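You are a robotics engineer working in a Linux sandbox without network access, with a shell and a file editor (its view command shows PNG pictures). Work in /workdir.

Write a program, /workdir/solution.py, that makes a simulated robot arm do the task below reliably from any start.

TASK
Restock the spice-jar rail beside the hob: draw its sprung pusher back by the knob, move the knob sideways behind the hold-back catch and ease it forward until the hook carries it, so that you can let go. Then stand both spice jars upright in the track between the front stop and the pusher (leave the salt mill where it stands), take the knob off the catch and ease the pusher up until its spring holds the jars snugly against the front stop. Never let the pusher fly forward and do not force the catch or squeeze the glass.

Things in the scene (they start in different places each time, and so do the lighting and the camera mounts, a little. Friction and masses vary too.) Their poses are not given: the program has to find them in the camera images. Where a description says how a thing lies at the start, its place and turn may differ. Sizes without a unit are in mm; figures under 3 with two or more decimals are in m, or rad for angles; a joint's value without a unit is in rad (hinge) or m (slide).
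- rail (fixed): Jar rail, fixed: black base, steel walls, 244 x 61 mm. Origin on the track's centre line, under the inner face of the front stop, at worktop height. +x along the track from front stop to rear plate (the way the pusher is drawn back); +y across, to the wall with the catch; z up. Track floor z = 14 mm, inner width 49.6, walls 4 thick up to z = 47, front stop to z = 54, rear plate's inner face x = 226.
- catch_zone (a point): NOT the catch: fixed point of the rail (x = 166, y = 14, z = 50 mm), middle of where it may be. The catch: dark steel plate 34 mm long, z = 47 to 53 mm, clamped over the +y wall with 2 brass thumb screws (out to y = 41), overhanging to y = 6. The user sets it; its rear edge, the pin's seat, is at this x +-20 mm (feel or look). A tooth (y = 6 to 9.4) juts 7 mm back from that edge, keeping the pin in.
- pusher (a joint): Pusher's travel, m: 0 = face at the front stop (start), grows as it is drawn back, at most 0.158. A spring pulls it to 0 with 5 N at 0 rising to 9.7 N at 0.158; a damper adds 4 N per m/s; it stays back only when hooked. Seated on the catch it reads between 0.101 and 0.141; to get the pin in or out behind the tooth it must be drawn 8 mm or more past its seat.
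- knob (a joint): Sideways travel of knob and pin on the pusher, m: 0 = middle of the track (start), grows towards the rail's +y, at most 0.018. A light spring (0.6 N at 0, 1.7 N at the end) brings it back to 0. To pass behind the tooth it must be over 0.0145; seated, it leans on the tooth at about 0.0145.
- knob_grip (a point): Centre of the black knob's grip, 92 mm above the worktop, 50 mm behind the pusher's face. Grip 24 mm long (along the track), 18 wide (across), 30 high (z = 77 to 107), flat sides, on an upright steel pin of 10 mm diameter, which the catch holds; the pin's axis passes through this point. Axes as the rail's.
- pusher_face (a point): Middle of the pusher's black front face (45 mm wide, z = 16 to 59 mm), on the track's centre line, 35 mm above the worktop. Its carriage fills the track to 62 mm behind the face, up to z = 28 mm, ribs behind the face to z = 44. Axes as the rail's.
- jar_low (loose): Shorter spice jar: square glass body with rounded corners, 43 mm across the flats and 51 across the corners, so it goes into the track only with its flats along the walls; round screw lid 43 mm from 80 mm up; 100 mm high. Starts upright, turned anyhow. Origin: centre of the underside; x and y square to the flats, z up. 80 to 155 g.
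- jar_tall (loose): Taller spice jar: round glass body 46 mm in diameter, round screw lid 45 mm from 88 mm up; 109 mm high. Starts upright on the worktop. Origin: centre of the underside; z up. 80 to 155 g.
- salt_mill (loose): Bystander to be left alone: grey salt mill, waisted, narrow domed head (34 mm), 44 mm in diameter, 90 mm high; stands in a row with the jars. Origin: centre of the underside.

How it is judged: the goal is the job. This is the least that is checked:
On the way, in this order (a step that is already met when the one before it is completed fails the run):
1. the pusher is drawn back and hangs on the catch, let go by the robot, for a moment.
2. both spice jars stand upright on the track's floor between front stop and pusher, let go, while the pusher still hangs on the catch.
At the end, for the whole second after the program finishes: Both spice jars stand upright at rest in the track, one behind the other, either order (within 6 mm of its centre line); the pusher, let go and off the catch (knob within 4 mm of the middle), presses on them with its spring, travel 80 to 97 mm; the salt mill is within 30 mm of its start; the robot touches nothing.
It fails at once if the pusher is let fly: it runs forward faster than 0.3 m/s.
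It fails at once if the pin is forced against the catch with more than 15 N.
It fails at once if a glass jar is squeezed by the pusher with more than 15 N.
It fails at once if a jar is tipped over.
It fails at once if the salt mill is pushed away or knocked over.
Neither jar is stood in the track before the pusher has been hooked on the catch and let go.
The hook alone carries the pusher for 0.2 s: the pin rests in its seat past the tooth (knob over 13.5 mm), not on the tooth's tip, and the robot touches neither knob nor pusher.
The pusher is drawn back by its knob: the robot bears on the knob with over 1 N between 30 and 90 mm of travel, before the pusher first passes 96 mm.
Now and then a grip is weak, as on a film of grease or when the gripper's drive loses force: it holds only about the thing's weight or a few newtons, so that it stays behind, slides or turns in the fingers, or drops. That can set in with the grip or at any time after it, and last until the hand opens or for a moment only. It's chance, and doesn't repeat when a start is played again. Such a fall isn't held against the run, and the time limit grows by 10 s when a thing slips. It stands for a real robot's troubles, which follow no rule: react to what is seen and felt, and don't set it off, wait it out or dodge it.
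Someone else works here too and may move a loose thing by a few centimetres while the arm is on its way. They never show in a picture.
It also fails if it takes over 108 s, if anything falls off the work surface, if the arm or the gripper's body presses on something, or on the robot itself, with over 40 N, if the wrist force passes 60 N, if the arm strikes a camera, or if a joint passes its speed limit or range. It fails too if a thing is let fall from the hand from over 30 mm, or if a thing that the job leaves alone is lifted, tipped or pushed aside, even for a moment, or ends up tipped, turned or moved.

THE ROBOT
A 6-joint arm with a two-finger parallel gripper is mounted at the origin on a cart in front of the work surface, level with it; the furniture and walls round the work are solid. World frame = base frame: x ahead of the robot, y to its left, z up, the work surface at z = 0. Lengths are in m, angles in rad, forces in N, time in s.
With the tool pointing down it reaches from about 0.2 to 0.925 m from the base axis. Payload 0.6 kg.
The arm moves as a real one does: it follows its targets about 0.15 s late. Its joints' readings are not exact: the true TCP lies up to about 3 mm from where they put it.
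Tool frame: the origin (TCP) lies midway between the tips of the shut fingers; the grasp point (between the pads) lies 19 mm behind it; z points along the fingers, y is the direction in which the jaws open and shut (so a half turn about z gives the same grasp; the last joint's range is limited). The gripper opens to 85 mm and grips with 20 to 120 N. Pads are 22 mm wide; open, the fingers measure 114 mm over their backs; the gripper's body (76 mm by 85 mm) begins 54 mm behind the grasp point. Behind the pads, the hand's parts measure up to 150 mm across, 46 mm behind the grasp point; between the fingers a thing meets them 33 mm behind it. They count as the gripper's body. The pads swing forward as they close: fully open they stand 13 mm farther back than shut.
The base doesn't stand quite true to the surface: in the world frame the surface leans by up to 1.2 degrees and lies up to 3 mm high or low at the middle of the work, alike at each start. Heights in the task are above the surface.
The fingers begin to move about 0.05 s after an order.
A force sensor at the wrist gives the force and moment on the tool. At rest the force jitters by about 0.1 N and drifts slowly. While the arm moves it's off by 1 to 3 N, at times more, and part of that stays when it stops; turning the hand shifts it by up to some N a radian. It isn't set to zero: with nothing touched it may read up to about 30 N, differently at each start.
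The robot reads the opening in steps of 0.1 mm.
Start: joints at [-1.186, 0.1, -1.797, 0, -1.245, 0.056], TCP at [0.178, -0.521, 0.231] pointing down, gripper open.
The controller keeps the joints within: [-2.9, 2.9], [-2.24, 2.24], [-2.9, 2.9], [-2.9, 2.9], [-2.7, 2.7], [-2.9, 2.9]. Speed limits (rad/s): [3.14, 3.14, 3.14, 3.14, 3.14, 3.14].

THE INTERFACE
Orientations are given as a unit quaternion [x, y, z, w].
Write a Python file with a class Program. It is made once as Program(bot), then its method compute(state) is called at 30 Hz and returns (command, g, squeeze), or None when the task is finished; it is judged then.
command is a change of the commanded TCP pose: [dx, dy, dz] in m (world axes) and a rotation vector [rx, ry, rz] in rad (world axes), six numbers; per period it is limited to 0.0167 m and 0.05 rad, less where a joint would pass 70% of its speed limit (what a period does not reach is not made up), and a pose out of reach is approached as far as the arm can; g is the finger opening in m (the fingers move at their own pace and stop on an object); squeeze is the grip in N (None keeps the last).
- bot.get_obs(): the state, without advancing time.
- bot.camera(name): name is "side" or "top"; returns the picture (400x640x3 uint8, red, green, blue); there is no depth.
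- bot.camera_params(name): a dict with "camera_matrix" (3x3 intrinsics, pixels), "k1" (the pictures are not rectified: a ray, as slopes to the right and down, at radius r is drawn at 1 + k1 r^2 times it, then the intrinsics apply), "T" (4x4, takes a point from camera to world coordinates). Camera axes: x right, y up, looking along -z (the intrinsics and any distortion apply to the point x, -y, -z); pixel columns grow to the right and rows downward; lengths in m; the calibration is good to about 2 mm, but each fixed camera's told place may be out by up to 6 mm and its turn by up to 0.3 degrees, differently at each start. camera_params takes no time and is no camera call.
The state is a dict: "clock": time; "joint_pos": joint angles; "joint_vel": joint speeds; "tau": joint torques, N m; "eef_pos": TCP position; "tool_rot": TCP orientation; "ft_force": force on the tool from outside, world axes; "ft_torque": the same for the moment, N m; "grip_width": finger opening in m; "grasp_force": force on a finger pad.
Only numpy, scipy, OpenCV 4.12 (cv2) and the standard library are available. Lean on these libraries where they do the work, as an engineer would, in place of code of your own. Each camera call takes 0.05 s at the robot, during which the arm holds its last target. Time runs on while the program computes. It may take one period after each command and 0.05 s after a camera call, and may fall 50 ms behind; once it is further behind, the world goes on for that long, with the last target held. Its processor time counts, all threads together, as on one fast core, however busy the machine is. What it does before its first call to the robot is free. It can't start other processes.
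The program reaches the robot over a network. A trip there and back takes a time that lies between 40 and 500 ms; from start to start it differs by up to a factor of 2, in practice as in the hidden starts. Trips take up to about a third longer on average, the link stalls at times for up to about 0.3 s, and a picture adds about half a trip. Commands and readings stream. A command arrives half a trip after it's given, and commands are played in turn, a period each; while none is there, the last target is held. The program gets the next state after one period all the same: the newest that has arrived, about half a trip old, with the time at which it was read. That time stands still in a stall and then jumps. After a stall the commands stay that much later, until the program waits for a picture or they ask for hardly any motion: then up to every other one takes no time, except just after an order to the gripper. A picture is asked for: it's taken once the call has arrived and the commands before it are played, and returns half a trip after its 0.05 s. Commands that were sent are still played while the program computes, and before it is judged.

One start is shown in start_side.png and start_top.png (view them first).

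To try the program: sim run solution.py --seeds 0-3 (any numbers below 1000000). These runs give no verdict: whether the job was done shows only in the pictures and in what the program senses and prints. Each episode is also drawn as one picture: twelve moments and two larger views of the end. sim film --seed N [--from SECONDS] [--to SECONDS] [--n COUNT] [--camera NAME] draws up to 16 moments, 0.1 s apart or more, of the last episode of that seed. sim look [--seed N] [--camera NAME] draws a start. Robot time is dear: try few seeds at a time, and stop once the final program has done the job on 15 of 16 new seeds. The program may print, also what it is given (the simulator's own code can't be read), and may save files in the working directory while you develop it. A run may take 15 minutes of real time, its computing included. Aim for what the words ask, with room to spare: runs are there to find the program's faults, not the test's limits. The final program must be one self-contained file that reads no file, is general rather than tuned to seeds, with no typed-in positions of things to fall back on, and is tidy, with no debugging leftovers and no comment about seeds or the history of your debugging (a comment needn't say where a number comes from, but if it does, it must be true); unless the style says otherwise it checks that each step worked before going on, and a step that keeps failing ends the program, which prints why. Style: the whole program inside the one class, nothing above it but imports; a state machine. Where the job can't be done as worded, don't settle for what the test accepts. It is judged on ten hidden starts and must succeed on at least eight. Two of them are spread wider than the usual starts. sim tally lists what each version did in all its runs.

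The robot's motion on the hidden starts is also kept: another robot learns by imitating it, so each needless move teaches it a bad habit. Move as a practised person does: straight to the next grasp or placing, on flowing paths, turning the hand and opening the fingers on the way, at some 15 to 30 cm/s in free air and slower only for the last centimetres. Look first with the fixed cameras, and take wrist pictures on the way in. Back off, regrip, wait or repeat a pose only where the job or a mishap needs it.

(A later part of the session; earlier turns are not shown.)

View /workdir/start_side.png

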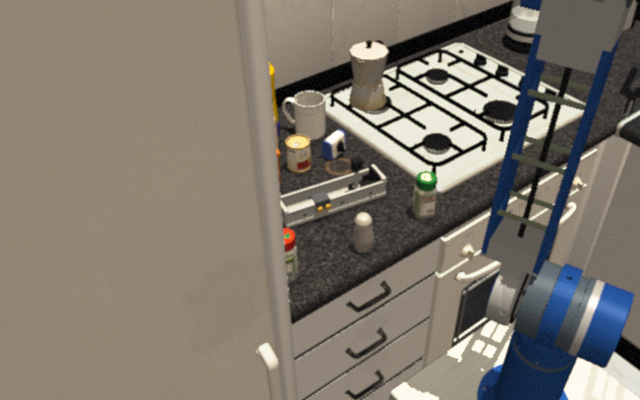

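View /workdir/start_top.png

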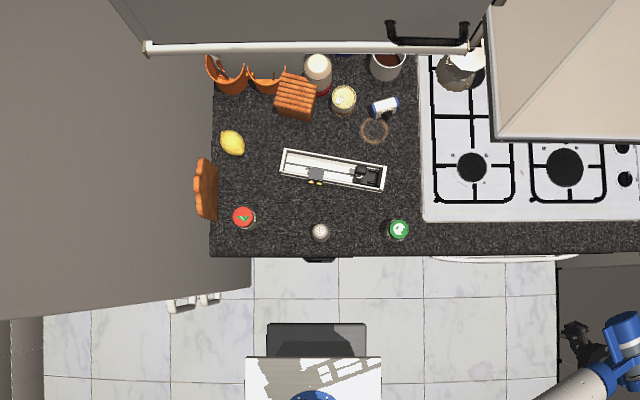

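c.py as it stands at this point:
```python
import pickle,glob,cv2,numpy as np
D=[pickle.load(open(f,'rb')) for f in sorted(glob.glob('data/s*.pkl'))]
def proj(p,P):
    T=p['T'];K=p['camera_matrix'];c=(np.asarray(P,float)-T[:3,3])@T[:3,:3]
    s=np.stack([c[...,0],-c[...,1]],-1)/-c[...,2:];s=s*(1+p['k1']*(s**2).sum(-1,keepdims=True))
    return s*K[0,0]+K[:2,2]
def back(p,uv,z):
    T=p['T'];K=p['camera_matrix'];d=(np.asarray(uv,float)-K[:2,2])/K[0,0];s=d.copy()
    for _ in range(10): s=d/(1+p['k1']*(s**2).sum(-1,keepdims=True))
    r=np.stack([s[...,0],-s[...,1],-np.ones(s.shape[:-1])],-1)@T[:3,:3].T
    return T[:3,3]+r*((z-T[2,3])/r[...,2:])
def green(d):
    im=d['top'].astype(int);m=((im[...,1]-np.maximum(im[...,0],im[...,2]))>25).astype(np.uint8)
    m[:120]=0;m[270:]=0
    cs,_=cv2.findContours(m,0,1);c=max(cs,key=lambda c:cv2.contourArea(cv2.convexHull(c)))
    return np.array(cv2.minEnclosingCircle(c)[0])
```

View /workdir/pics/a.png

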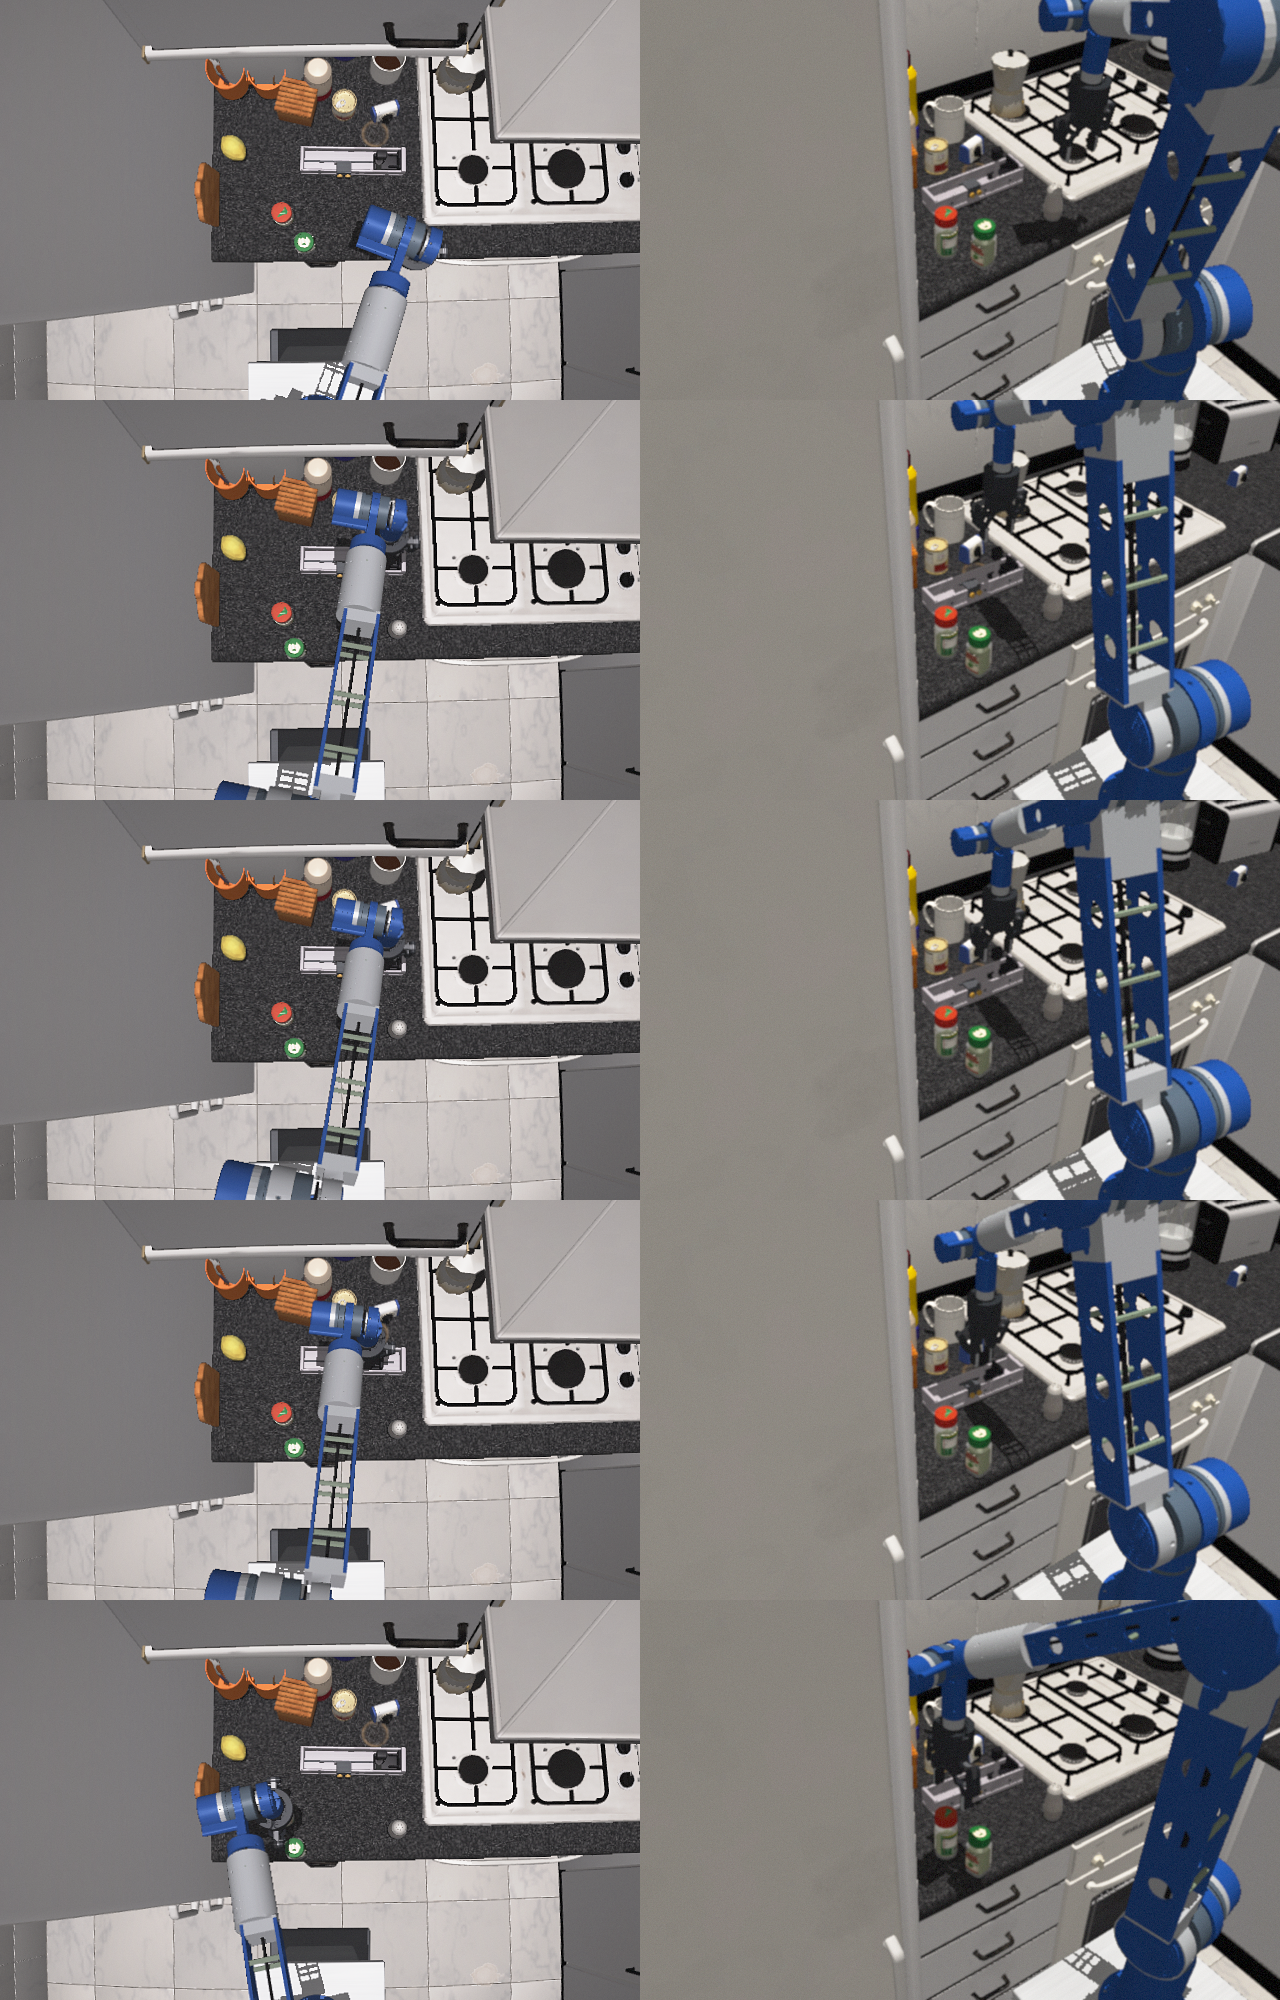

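```bash
cd /workdir; cat > p2.py <<'E'
from c import *
import time
from scipy.spatial.transform import Rotation as R
S=R.from_rotvec([-.0015,.0178,0]); O=np.array([0,0,.0062])
def cam(p):
    q=dict(p);T=p['T'].copy();T[:3,:3]=S.inv().as_matrix()@T[:3,:3];T[:3,3]=S.inv().apply(T[:3,3]-O);q['T']=T;return q
def sample(img,p,P):
    uv=proj(p,P).astype(np.float32);sh=uv.shape[:-1]
    uv=uv.reshape(-1,uv.shape[-2],2)
    return cv2.remap(img,uv[...,0],uv[...,1],cv2.INTER_LINEAR).reshape(sh+img.shape[2:])
def place(poses,pts):
    poses=np.asarray(poses,float)[...,None,:];c,s=np.cos(poses[...,2]),np.sin(poses[...,2])
    x,y,z=np.asarray(pts,float).T
    X=poses[...,0]+c*x-s*y
    return np.stack([X,poses[...,1]+s*x+c*y,z+0*X],-1)
def ring(r,z,n=32,a0=0,a1=2*np.pi):
    a=a0+(np.arange(n)+.5)/n*(a1-a0);return np.c_[r*np.cos(a),r*np.sin(a),np.full(n,z)]
def search(score,c,steps,n):
    G=np.stack(np.meshgrid(*[np.arange(-k,k+1)*s for s,k in zip(steps,n)]),-1).reshape(-1,3)+c
    v=score(G);i=v.argmax();return G[i],v[i]
def tint(im,ch):
    f=im.astype(np.float32);o=np.delete(f,ch,2).max(2)
    return np.clip((f[...,ch]-o)/(f[...,ch]+20),0,1)
def lid(im,p,ch,r,z,guess,side,span=20):
    m=np.minimum(tint(im,ch)/(.45 if ch==0 else .22),1)
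    if not side: 
        f=im.astype(np.float32);m=np.clip((f[...,ch]-np.delete(f,ch,2).max(2))/(110 if ch==0 else 55),0,1)
    d=p['T'][:2,3]-guess[:2];a=np.arctan2(d[1],d[0])
    def outline(e):
        if not side: return ring(r+e,z)
        return np.vstack([ring(r+e,z+e*.7,20,np.pi/2,1.5*np.pi),ring(r+e,z-.02-e*.7,20,-np.pi/2,np.pi/2),ring(r+e,z-.007,2),ring(r+e,z-.013,2)])
    c=np.r_[guess[:2],a]
    for st,n,e in ((.003,span,.004),(.001,3,.002),(.00025,4,.002)):
        c,v=search(lambda G:(sample(m,p,place(G,outline(-e)))-sample(m,p,place(G,outline(e)))).mean(-1),c,(st,st,0),(n,n,0))
        if n==span: v0=v
    return c[:2],v0
def lids(d):
    p=cam(d['top_p']);q=cam(d['side_p']);out=[]
    for ch,r,z in ((1,.0215,.1),(0,.0225,.109)):
        a,v=lid(d['top'],p,ch,r,z,np.array([.52,0]),False,85)
        b,w=lid(d['side'],q,ch,r,z,a,True)
        out.append((a,v,b,w))
    return out
if __name__=='__main__':
    LG=[]
    for i,d in enumerate(D):
        t=time.time();o=lids(d)
        print(i,*['%s %.2f side %s %.2f |'%(a.round(3),v,((b-a)*1e3).round(1),w) for a,v,b,w in o],round(time.time()-t,2))
        LG.append((o[0][0],o[0][2],o[0][3]))
    pickle.dump(LG,open('lg.pkl','wb'))
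E
python3 p2.py
python3 - <<'E'
import sys;sys.path.insert(0,'/workdir')
from p2 import *
LG=pickle.load(open('lg.pkl','rb'))
k=np.arange(-60,61)*.0005;X,Y=np.meshgrid(k,k);pts=np.c_[X.ravel(),Y.ravel(),X.ravel()*0+.1]
def get(d,c,a,cn='top',z=.1):
    q=pts.copy();q[:,2]=z
    return sample(d[cn].astype(np.float32),cam(d[cn+'_p']),place([*c,a],q).reshape(121,121,3))
M=np.hypot(X,Y)<.017
def nrm(x): x=x[...,0][M];x=x-x.mean();return x/np.linalg.norm(x)
A=np.radians(np.arange(0,360,2))
St=[np.array([nrm(get(d,l[0],a)) for a in A]) for d,l in zip(D,LG)]
T=St[3][0]
for it in range(4):
    I=[(s@T).argmax() for s in St];T=np.mean([s[i] for s,i in zip(St,I)],0)
print(np.degrees(A[I]))
ims=[get(d,l[0],A[i]) for d,l,i in zip(D,LG,I)]
cv2.imwrite('pics/a.png',np.hstack([cv2.resize(np.mean(ims,0),None,fx=6,fy=6),cv2.resize(np.mean([get(d,l[0],A[i],z=.065) for d,l,i in zip(D,LG,I)],0),None,fx=6,fy=6)])[:,:,::-1])
pickle.dump(A[I],open('ang.pkl','wb'))
E
```

View /workdir/pics/a.png

```text
0 [ 0.484 -0.138] 0.96 side [-12.3   9.5] 0.93 | [0.57  0.088] 0.97 side [-15.5   8.8] 0.62 | 1.11
1 [ 0.517 -0.124] 0.97 side [  4.5 -11.8] 0.95 | [0.471 0.056] 0.98 side [  2.5 -10. ] 0.88 | 1.02
2 [ 0.513 -0.079] 0.95 side [1.5 6.3] 0.91 | [ 0.476 -0.18 ] 0.98 side [ 0. 10.] 0.96 | 0.87
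3 [0.425 0.016] 0.98 side [5.2 0.3] 0.95 | [0.49  0.065] 0.98 side [4.8 0.5] 0.95 | 0.89
4 [0.544 0.13 ] 0.97 side [ 29.8 -56. ] 0.02 | [ 0.533 -0.158] 0.99 side [2.2 3.5] 0.95 | 0.81
5 [ 0.496 -0.014] 1.00 side [ 2.8 -0.7] 0.97 | [ 0.483 -0.185] 0.98 side [2.  0.5] 0.93 | 0.81
6 [0.51  0.111] 0.96 side [ 5.5 -0.3] 0.91 | [ 0.535 -0.176] 0.97 side [3.8 1.8] 0.92 | 0.86
7 [0.432 0.053] 0.97 side [1.2 2.5] 0.93 | [ 0.539 -0.187] 0.98 side [-0.8  3.8] 0.88 | 0.83
8 [0.458 0.034] 0.99 side [ 2.5 -8.8] 0.95 | [ 0.425 -0.106] 0.98 side [ 2.8 -9.7] 0.87 | 0.87
9 [ 0.57  -0.062] 0.95 side [-13.2  12. ] 0.94 | [ 0.47  -0.021] 1.00 side [-13.5  11. ] 0.86 | 0.98
10 [ 0.559 -0.02 ] 0.91 side [-1.5  7.2] 0.85 | [0.486 0.022] 0.98 side [-2.2  7.3] 0.87 | 0.89
11 [ 0.536 -0.14 ] 0.96 side [22.5 -0.5] 0.91 | [ 0.423 -0.   ] 1.00 side [19.5  1.5] 0.91 | 0.92
12 [ 0.536 -0.16 ] 0.98 side [3.8 1. ] 0.91 | [ 0.431 -0.14 ] 1.00 side [2.8 0. ] 0.98 | 0.82
13 [ 0.46  -0.106] 0.93 side [-6.8 -3.5] 0.91 | [0.44  0.009] 1.00 side [-7.  -2.5] 0.98 | 0.91
14 [0.552 0.039] 0.95 side [ 4.  -4.7] 0.96 | [ 0.515 -0.097] 0.98 side [ 5.5 -5.3] 0.92 | 0.82
15 [0.559 0.038] 0.97 side [-5.  -0.3] 0.94 | [ 0.465 -0.072] 0.98 side [-5.5  0.8] 0.96 | 0.82
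16 [0.504 0.083] 0.97 side [10.2 -1.3] 0.93 | [ 0.46  -0.158] 0.99 side [ 9.8 -1. ] 0.94 | 0.81
17 [ 0.511 -0.083] 0.93 side [  7.5 -10.5] 0.97 | [0.513 0.128] 0.95 side [ 4. -8.] 0.49 | 0.78
18 [0.459 0.086] 0.93 side [-2.5  1. ] 0.98 | [ 0.438 -0.104] 0.98 side [-1.2 -0.8] 0.93 | 0.78
19 [0.434 0.172] 0.89 side [ 2.2 -4.8] 0.57 | [ 0.447 -0.149] 0.98 side [ 3.  -3.3] 0.92 | 0.94
[ 54. 212. 146.   0. 124. 262.   0. 242. 154.  70. 348. 188.   6.  48.
 226. 170. 336. 336. 202.  34.]
[ WARN:0@10.177] global loadsave.cpp:1063 imwrite_ Unsupported depth image for selected encoder is fallbacked to CV_8U.
```

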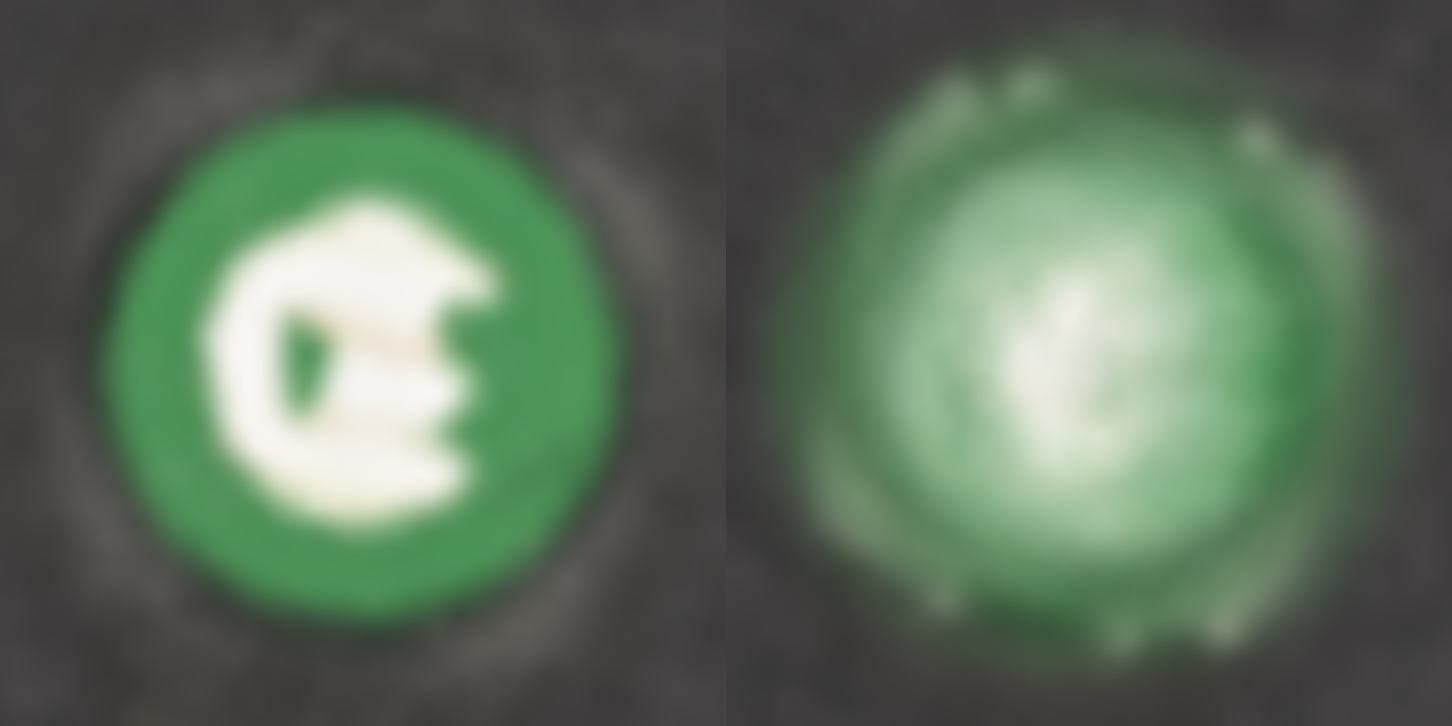

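```bash
cd /workdir; python3 - <<'E'
from p2 import *
xs=np.arange(.0,.27,.001);ys=np.arange(-.22,.22,.001)
X,Y=np.meshgrid(xs,ys,indexing='ij')
ims=[sample(d['top'],d['top_p'],np.stack([X,Y,0*X],-1))[::-1,::-1] for d in D]
cv2.imwrite('pics/a.png',np.vstack([np.hstack(ims[i:i+4]) for i in range(0,20,4)])[:,:,::-1])
E
```

View /workdir/pics/a.png

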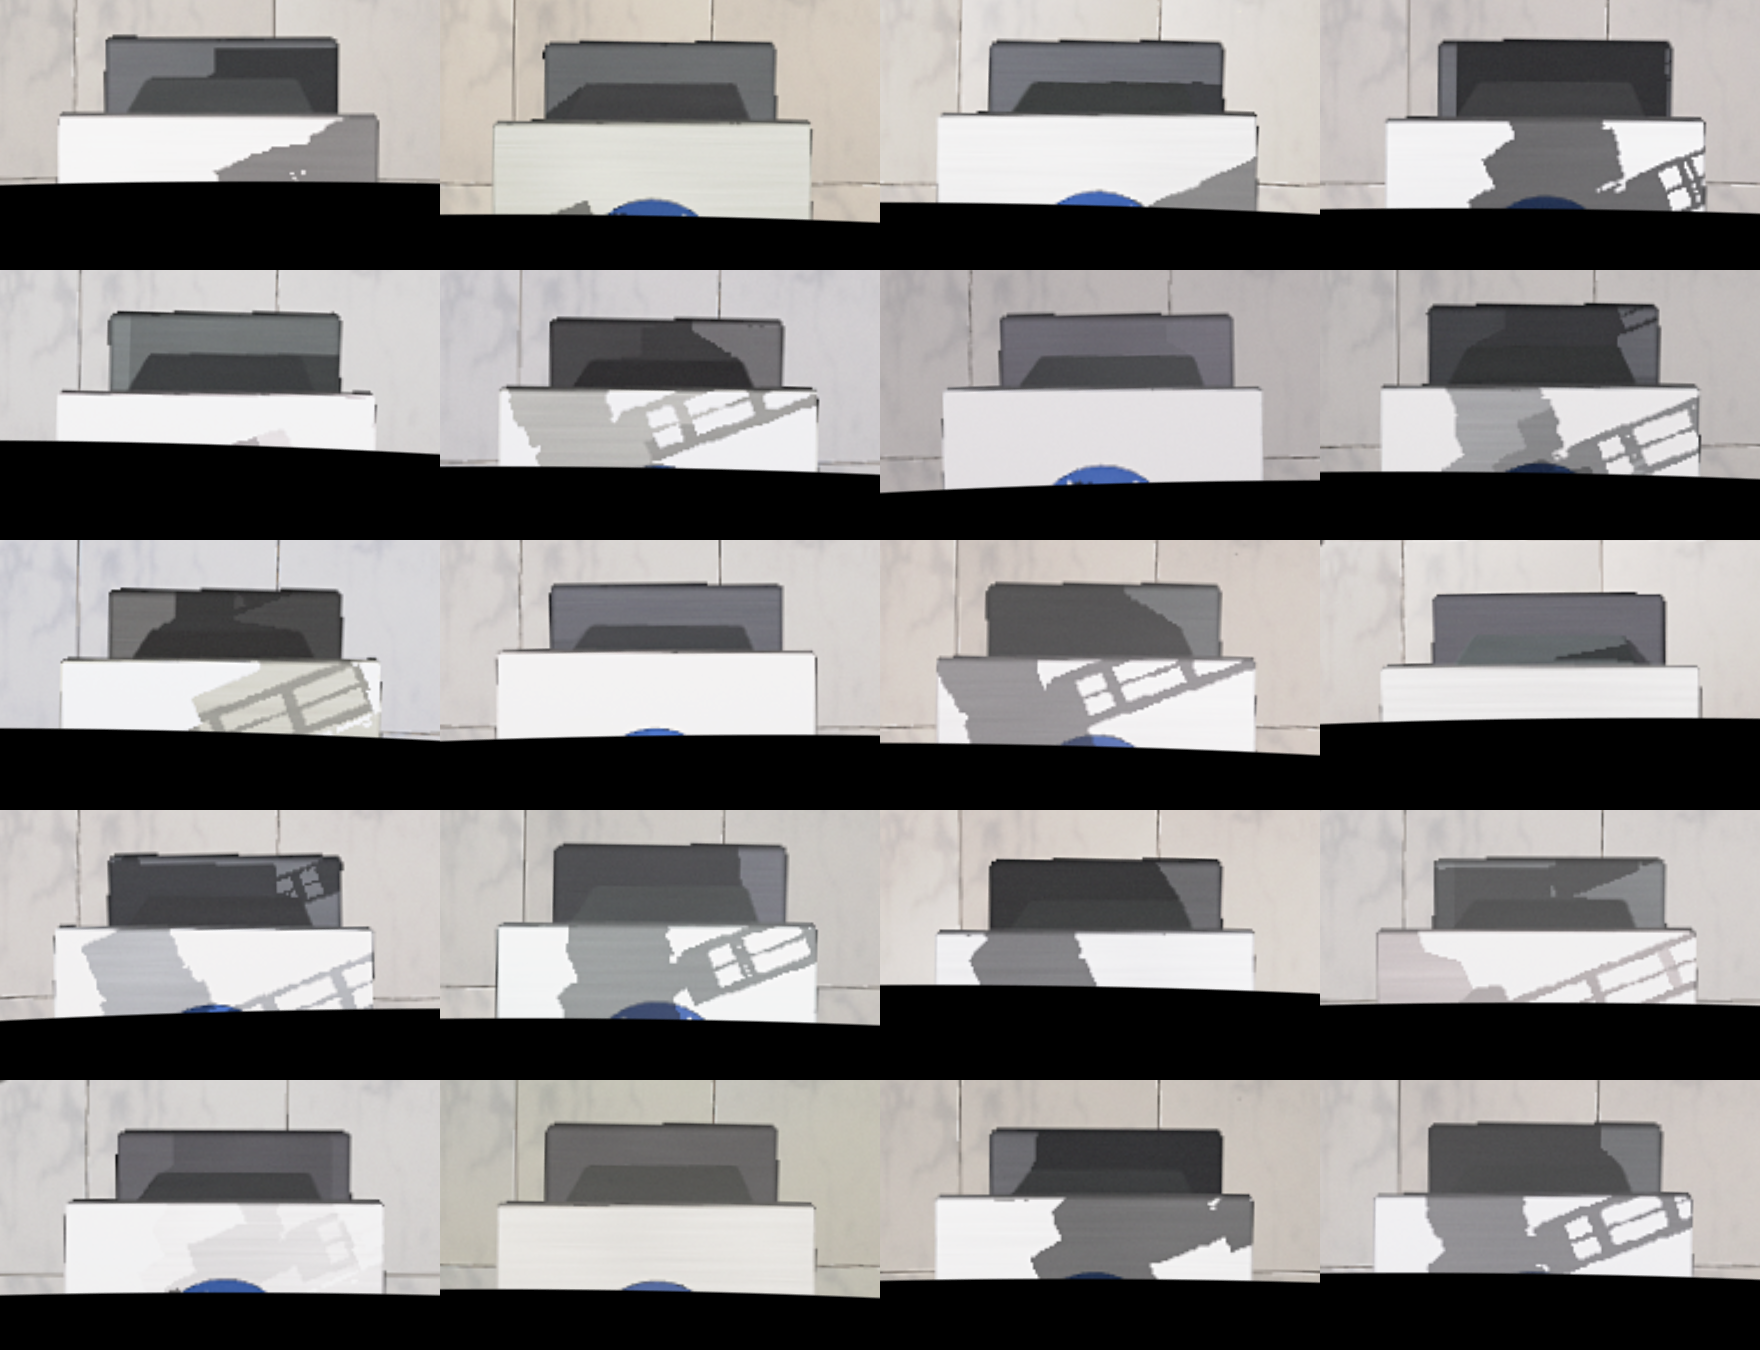

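```bash
cd /workdir; python3 - <<'E'
from p2 import *
L,P=pickle.load(open('data/ex1.pkl','rb'))
ims=[];ims2=[]
for p in (P[1],P[3],P[4]):
    t=p['st']['eef_pos'];print(t,p['st']['joint_pos'])
    u=proj(p['top_p'],t+[0,0,.36]).astype(int);print(u)
    ims.append(cv2.resize(p['top'][u[1]-40:u[1]+80,u[0]-70:u[0]+50],None,fx=5,fy=5,interpolation=cv2.INTER_CUBIC))
    u=proj(p['side_p'],t+[0,0,.16]).astype(int);y=max(u[1]-100,0)
    im=p['side'][y:y+200,u[0]-100:u[0]+100]
    ims2.append(cv2.resize((255*(im/255)**.7).astype(np.uint8),None,fx=3,fy=3,interpolation=cv2.INTER_CUBIC))
cv2.imwrite('pics/a.png',np.vstack([np.hstack(ims),np.hstack(ims2)])[:,:,::-1])
E
```

View /workdir/pics/a.png

```text
[ 0.6179089  -0.14963021  0.13098067] [-1.89049628e-01  3.61865884e-01 -1.68429208e+00  5.09273286e-04
 -1.09350220e+00 -1.60218719e-01]
[399 106]
[ 0.61921474 -0.11104907  0.07706386] [-0.12677886  0.40867322 -1.73759587 -0.00349828 -0.99325995 -0.09481958]
[372 114]
[0.47051647 0.06931811 0.15088529] [ 2.12558310e-01  1.56148566e-02 -2.05122998e+00 -1.96837873e-03
 -1.07527492e+00  1.77686839e+00]
[259 198]
```

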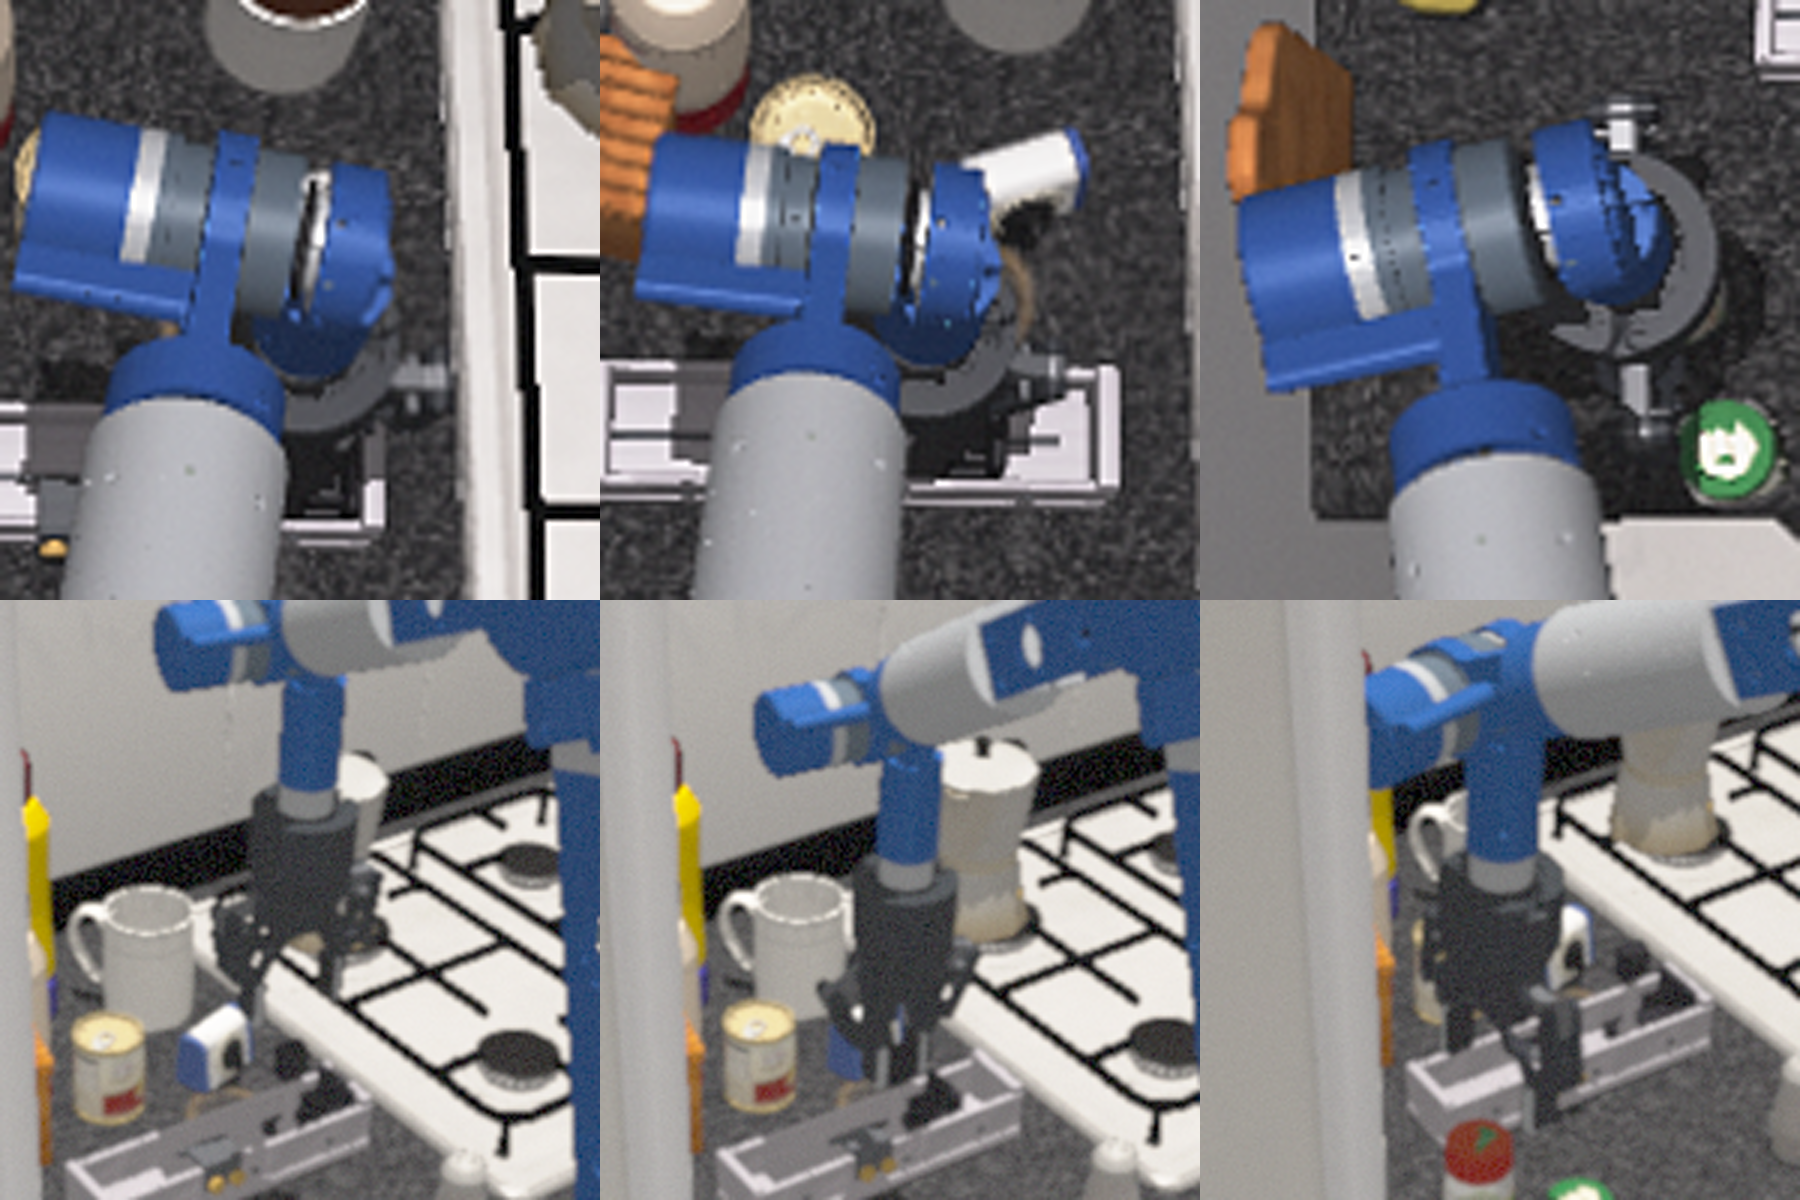

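```bash
cd /workdir; cat > core.py <<'E'
import itertools

import cv2
import numpy as np
from scipy.spatial.transform import Rotation


class Core:
    DT = 1 / 30
    LEAN = Rotation.from_rotvec([-0.0015, 0.0178, 0.0])
    LEVEL = np.array([0.0, 0.0, 0.0062])
    JARS = {"low": dict(channel=1, lid=0.0215, height=0.100), "tall": dict(channel=0, lid=0.0225, height=0.109)}

    def __init__(self, bot):
        self.bot = bot
        self.run = None
        self.opening = 0.085

    def make_view(self, image, params):
        T = np.asarray(params["T"])
        return dict(image=image.astype(np.float32), K=np.asarray(params["camera_matrix"]), k1=params["k1"],
                    axes=self.LEAN.inv().as_matrix() @ T[:3, :3] * [1, -1, -1],
                    eye=self.LEAN.inv().apply(T[:3, 3] - self.LEVEL))

    @staticmethod
    def sample(view, layer, points):
        rays = (points - view["eye"]).astype(np.float32) @ view["axes"].astype(np.float32)
        u, v = rays[..., 0] / rays[..., 2], rays[..., 1] / rays[..., 2]
        bend, K = 1 + np.float32(view["k1"]) * (u * u + v * v), view["K"].astype(np.float32)
        return cv2.remap(layer, K[0, 0] * u * bend + K[0, 2], K[1, 1] * v * bend + K[1, 2], cv2.INTER_LINEAR)

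    @staticmethod
    def unproject(view, pixels, height):
        slopes = cv2.undistortPoints(np.reshape(pixels, (-1, 1, 2)).astype(float), view["K"], np.array([view["k1"], 0, 0, 0]))[:, 0]
        rays = np.c_[slopes, np.ones(len(slopes))] @ view["axes"].T
        return (view["eye"] + rays * (height - view["eye"][2]) / rays[:, 2:])[:, :2]

    @staticmethod
    def place(poses, points):
        x, y, turn = np.moveaxis(np.asarray(poses, float)[..., None], -2, 0)
        px, py, pz = np.asarray(points, float).T
        c, s = np.cos(turn), np.sin(turn)
        return np.stack(np.broadcast_arrays(x + c * px - s * py, y + s * px + c * py, pz), -1)

    @staticmethod
    def arc(radius, height, count=32, start=0.0, stop=2 * np.pi):
        a = start + (np.arange(count) + 0.5) / count * (stop - start)
        return np.c_[radius * np.cos(a), radius * np.sin(a), np.full(count, height)]

    def fit(self, view, layer, outline, pose, stages):
        for margin, steps, counts in stages:
            offsets = np.stack(np.meshgrid(*[np.arange(-n, n + 1) * s for s, n in zip(steps, counts)]), -1).reshape(-1, 3)
            poses = np.c_[self.place(pose, offsets)[:, :2], pose[2] + offsets[:, 2]]
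            inside, outside = (self.sample(view, layer, self.place(poses, outline(e))) for e in (-margin, margin))
            scores = (inside - outside).mean(1)
            pose = poses[scores.argmax()]
        return pose, scores.max()

    def find_rail(self, view):
        red, green, blue = cv2.split(view["image"])
        brass = (red - blue > 60) & (green - blue > 35) & (red > 1.08 * green)
        _, _, stats, centres = cv2.connectedComponentsWithStats(brass.astype(np.uint8))
        spots = self.unproject(view, centres[(stats[:, 4] >= 5) & (stats[:, 4] <= 35)], 0.045)
        grey = (red + green + blue) / 765
        centre = np.array([0.149, 0.036, 0])

        def rim(e):
            along, across, one = np.linspace(0.005, 0.22, 36), np.linspace(-0.024, 0.024, 14), np.ones(36)
            return np.vstack([np.c_[along, (0.0288 + e) * one, 0.047 * one], np.c_[along, -(0.0288 + e) * one, 0.047 * one],
                              np.c_[(-0.008 - e) * one[:14], across, 0.054 * one[:14]],
                              np.c_[(0.232 + e) * one[:14], across, 0.047 * one[:14]]]) - centre
        fits = []
        for a, b in itertools.permutations(spots, 2):
            if 0.015 < np.linalg.norm(b - a) < 0.023:
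                start = np.r_[(a + b) / 2, np.arctan2(*(b - a)[::-1])]
                fits.append((*self.fit(view, grey, rim, start, [(0.002, (0.004, 0.002, 0.02), (6, 2, 9))]), start))
        if not fits:
            return None
        pose, _, screws = max(fits, key=lambda f: f[1])
        pose, score = self.fit(view, grey, rim, pose, [(0.0015, (0.0008, 0.0005, 0.004), (4, 3, 4)), (0.0015, (0.0002, 0.00015, 0.001), (3, 3, 3))])
        rail = np.r_[self.place(pose, [-centre])[0, :2], pose[2]]
        seat = (screws[:2] - rail[:2]) @ [np.cos(rail[2]), np.sin(rail[2])] + 0.017
        self.dbg = (len(fits), (screws[:2] - rail[:2]) @ [-np.sin(rail[2]), np.cos(rail[2])])
        return rail, seat, score

    def read(self, state):
        self.state = state
        self.tcp = self.LEAN.inv().apply(state["eef_pos"] - self.LEVEL)
        self.force = self.LEAN.inv().apply(state["ft_force"])

    def rotation(self, pose):
        return self.LEAN * Rotation.from_euler("ZYX", [pose[3] - np.pi / 2, pose[4], np.pi])

    def compute(self, state):
        self.read(state)
        if self.run is None:
            self.sent = state["eef_pos"].copy(), Rotation.from_quat(state["tool_rot"])
            x = (self.LEAN.inv() * self.sent[1]).apply([1, 0, 0])
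            self.pose = np.r_[self.tcp, np.arctan2(x[1], x[0]) + np.pi / 2, 0]
            self.run = self.main()
        try:
            next(self.run)
        except StopIteration:
            return None
        move = self.LEAN.apply(self.pose[:3]) + self.LEVEL - self.sent[0]
        turn = (self.rotation(self.pose) * self.sent[1].inv()).as_rotvec()
        turn *= min(1, 0.01 / max(np.linalg.norm(turn), 1e-9)) if False else 1
        self.sent = self.sent[0] + move, self.rotation(self.pose)
        return np.r_[move, turn], self.opening, 20

    def glide(self, legs, ease=0.5):
        knots, times = [self.pose.copy()], [0.0]
        for pose, speed in legs:
            step = np.asarray(pose) - knots[-1]
            times.append(times[-1] + max(np.linalg.norm(step[:3]) / speed, np.linalg.norm(step[3:]) / 1.2, self.DT))
            knots.append(np.asarray(pose, float))
        window = np.hanning(round(ease / self.DT) + 2)[1:-1]
        clock = np.arange(-len(window) + 2, times[-1] / self.DT + len(window)) * self.DT
        path = np.stack([np.convolve(np.interp(clock, times, k), window / window.sum(), "valid") for k in np.transpose(knots)], 1)
        for self.pose in path:
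            yield

    def wait(self, seconds):
        for _ in range(round(seconds / self.DT)):
            yield
E
python3 - <<'E'
from c import *
from core import Core
import time
c=Core(None);O=[]
for i,d in enumerate(D):
    t=time.time();v=c.make_view(d['top'],d['top_p']);r=c.find_rail(v);print(i,r[0].round(4),round(r[1],4),round(r[2],2),c.dbg,round(time.time()-t,2))
    X,Y=np.meshgrid(np.arange(-.02,.245,.0005),np.arange(-.05,.05,.0005))
    im=c.sample(v,v['image'],c.place(r[0],np.c_[X.ravel(),Y.ravel(),0*X.ravel()+.05]).reshape(*X.shape,3)).astype(np.uint8)
    im[::4,int((r[1]+.02)/.0005)]=[255,0,0];im[[42,158],::4]=[255,0,0];O.append(im)
cv2.imwrite('pics/a.png',np.vstack([np.hstack(O[i:i+3]) for i in range(2,20,3)])[:,:,::-1])
E
```

View /workdir/pics/a.png

```text
0 [ 0.6148 -0.1731  1.3708] 0.1797 0.4 (2, np.float64(0.039813896185750985)) 0.15
1 [ 0.6161 -0.1193  1.6446] 0.1586 0.38 (2, np.float64(0.03965659757470059)) 0.12
2 [ 0.5959 -0.1178  1.3934] 0.1653 0.41 (2, np.float64(0.039157597729067684)) 0.13
3 [ 0.6161 -0.2069  1.5402] 0.1479 0.38 (4, np.float64(0.03936696826551021)) 0.2
4 [ 0.6167 -0.1325  1.3877] 0.167 0.48 (2, np.float64(0.03934871364643869)) 0.16
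5 [ 0.6028 -0.1817  1.4503] 0.1471 0.51 (6, np.float64(0.03950423847261677)) 0.42
6 [ 0.6297 -0.1903  1.4819] 0.1834 0.38 (2, np.float64(0.039757962730712124)) 0.17
7 [ 0.617  -0.1037  1.4384] 0.1574 0.39 (2, np.float64(0.03900859849856693)) 0.12
8 [ 0.5541 -0.193   1.596 ] 0.1786 0.49 (4, np.float64(0.03923634320622048)) 0.38
9 [ 0.6588 -0.1296  1.5931] 0.1762 0.45 (2, np.float64(0.04042289810272545)) 0.12
10 [ 0.6152 -0.212   1.4119] 0.1674 0.38 (2, np.float64(0.0393266078231389)) 0.12
11 [ 0.6148 -0.0997  1.3777] 0.1482 0.43 (8, np.float64(0.04000843593766882)) 0.43
12 [ 0.6148 -0.1305  1.4172] 0.1615 0.46 (4, np.float64(0.03952813058041997)) 0.27
13 [ 0.5199 -0.048   1.4455] 0.1487 0.4 (6, np.float64(0.03912258467202489)) 0.3
14 [ 0.6482 -0.1328  1.624 ] 0.1721 0.42 (2, np.float64(0.039743807235862294)) 0.17
15 [ 0.6041 -0.1758  1.3838] 0.1656 0.44 (2, np.float64(0.0389963625166782)) 0.19
16 [ 0.6329 -0.1457  1.4706] 0.1711 0.44 (4, np.float64(0.03991412420644362)) 0.37
17 [ 0.596  -0.128   1.4753] 0.1543 0.39 (4, np.float64(0.03928682840808053)) 0.35
18 [ 0.5219 -0.0579  1.3948] 0.1834 0.43 (2, np.float64(0.03885887771152789)) 0.14
19 [ 0.606  -0.2049  1.3905] 0.1587 0.44 (2, np.float64(0.039390077229751894)) 0.19
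```

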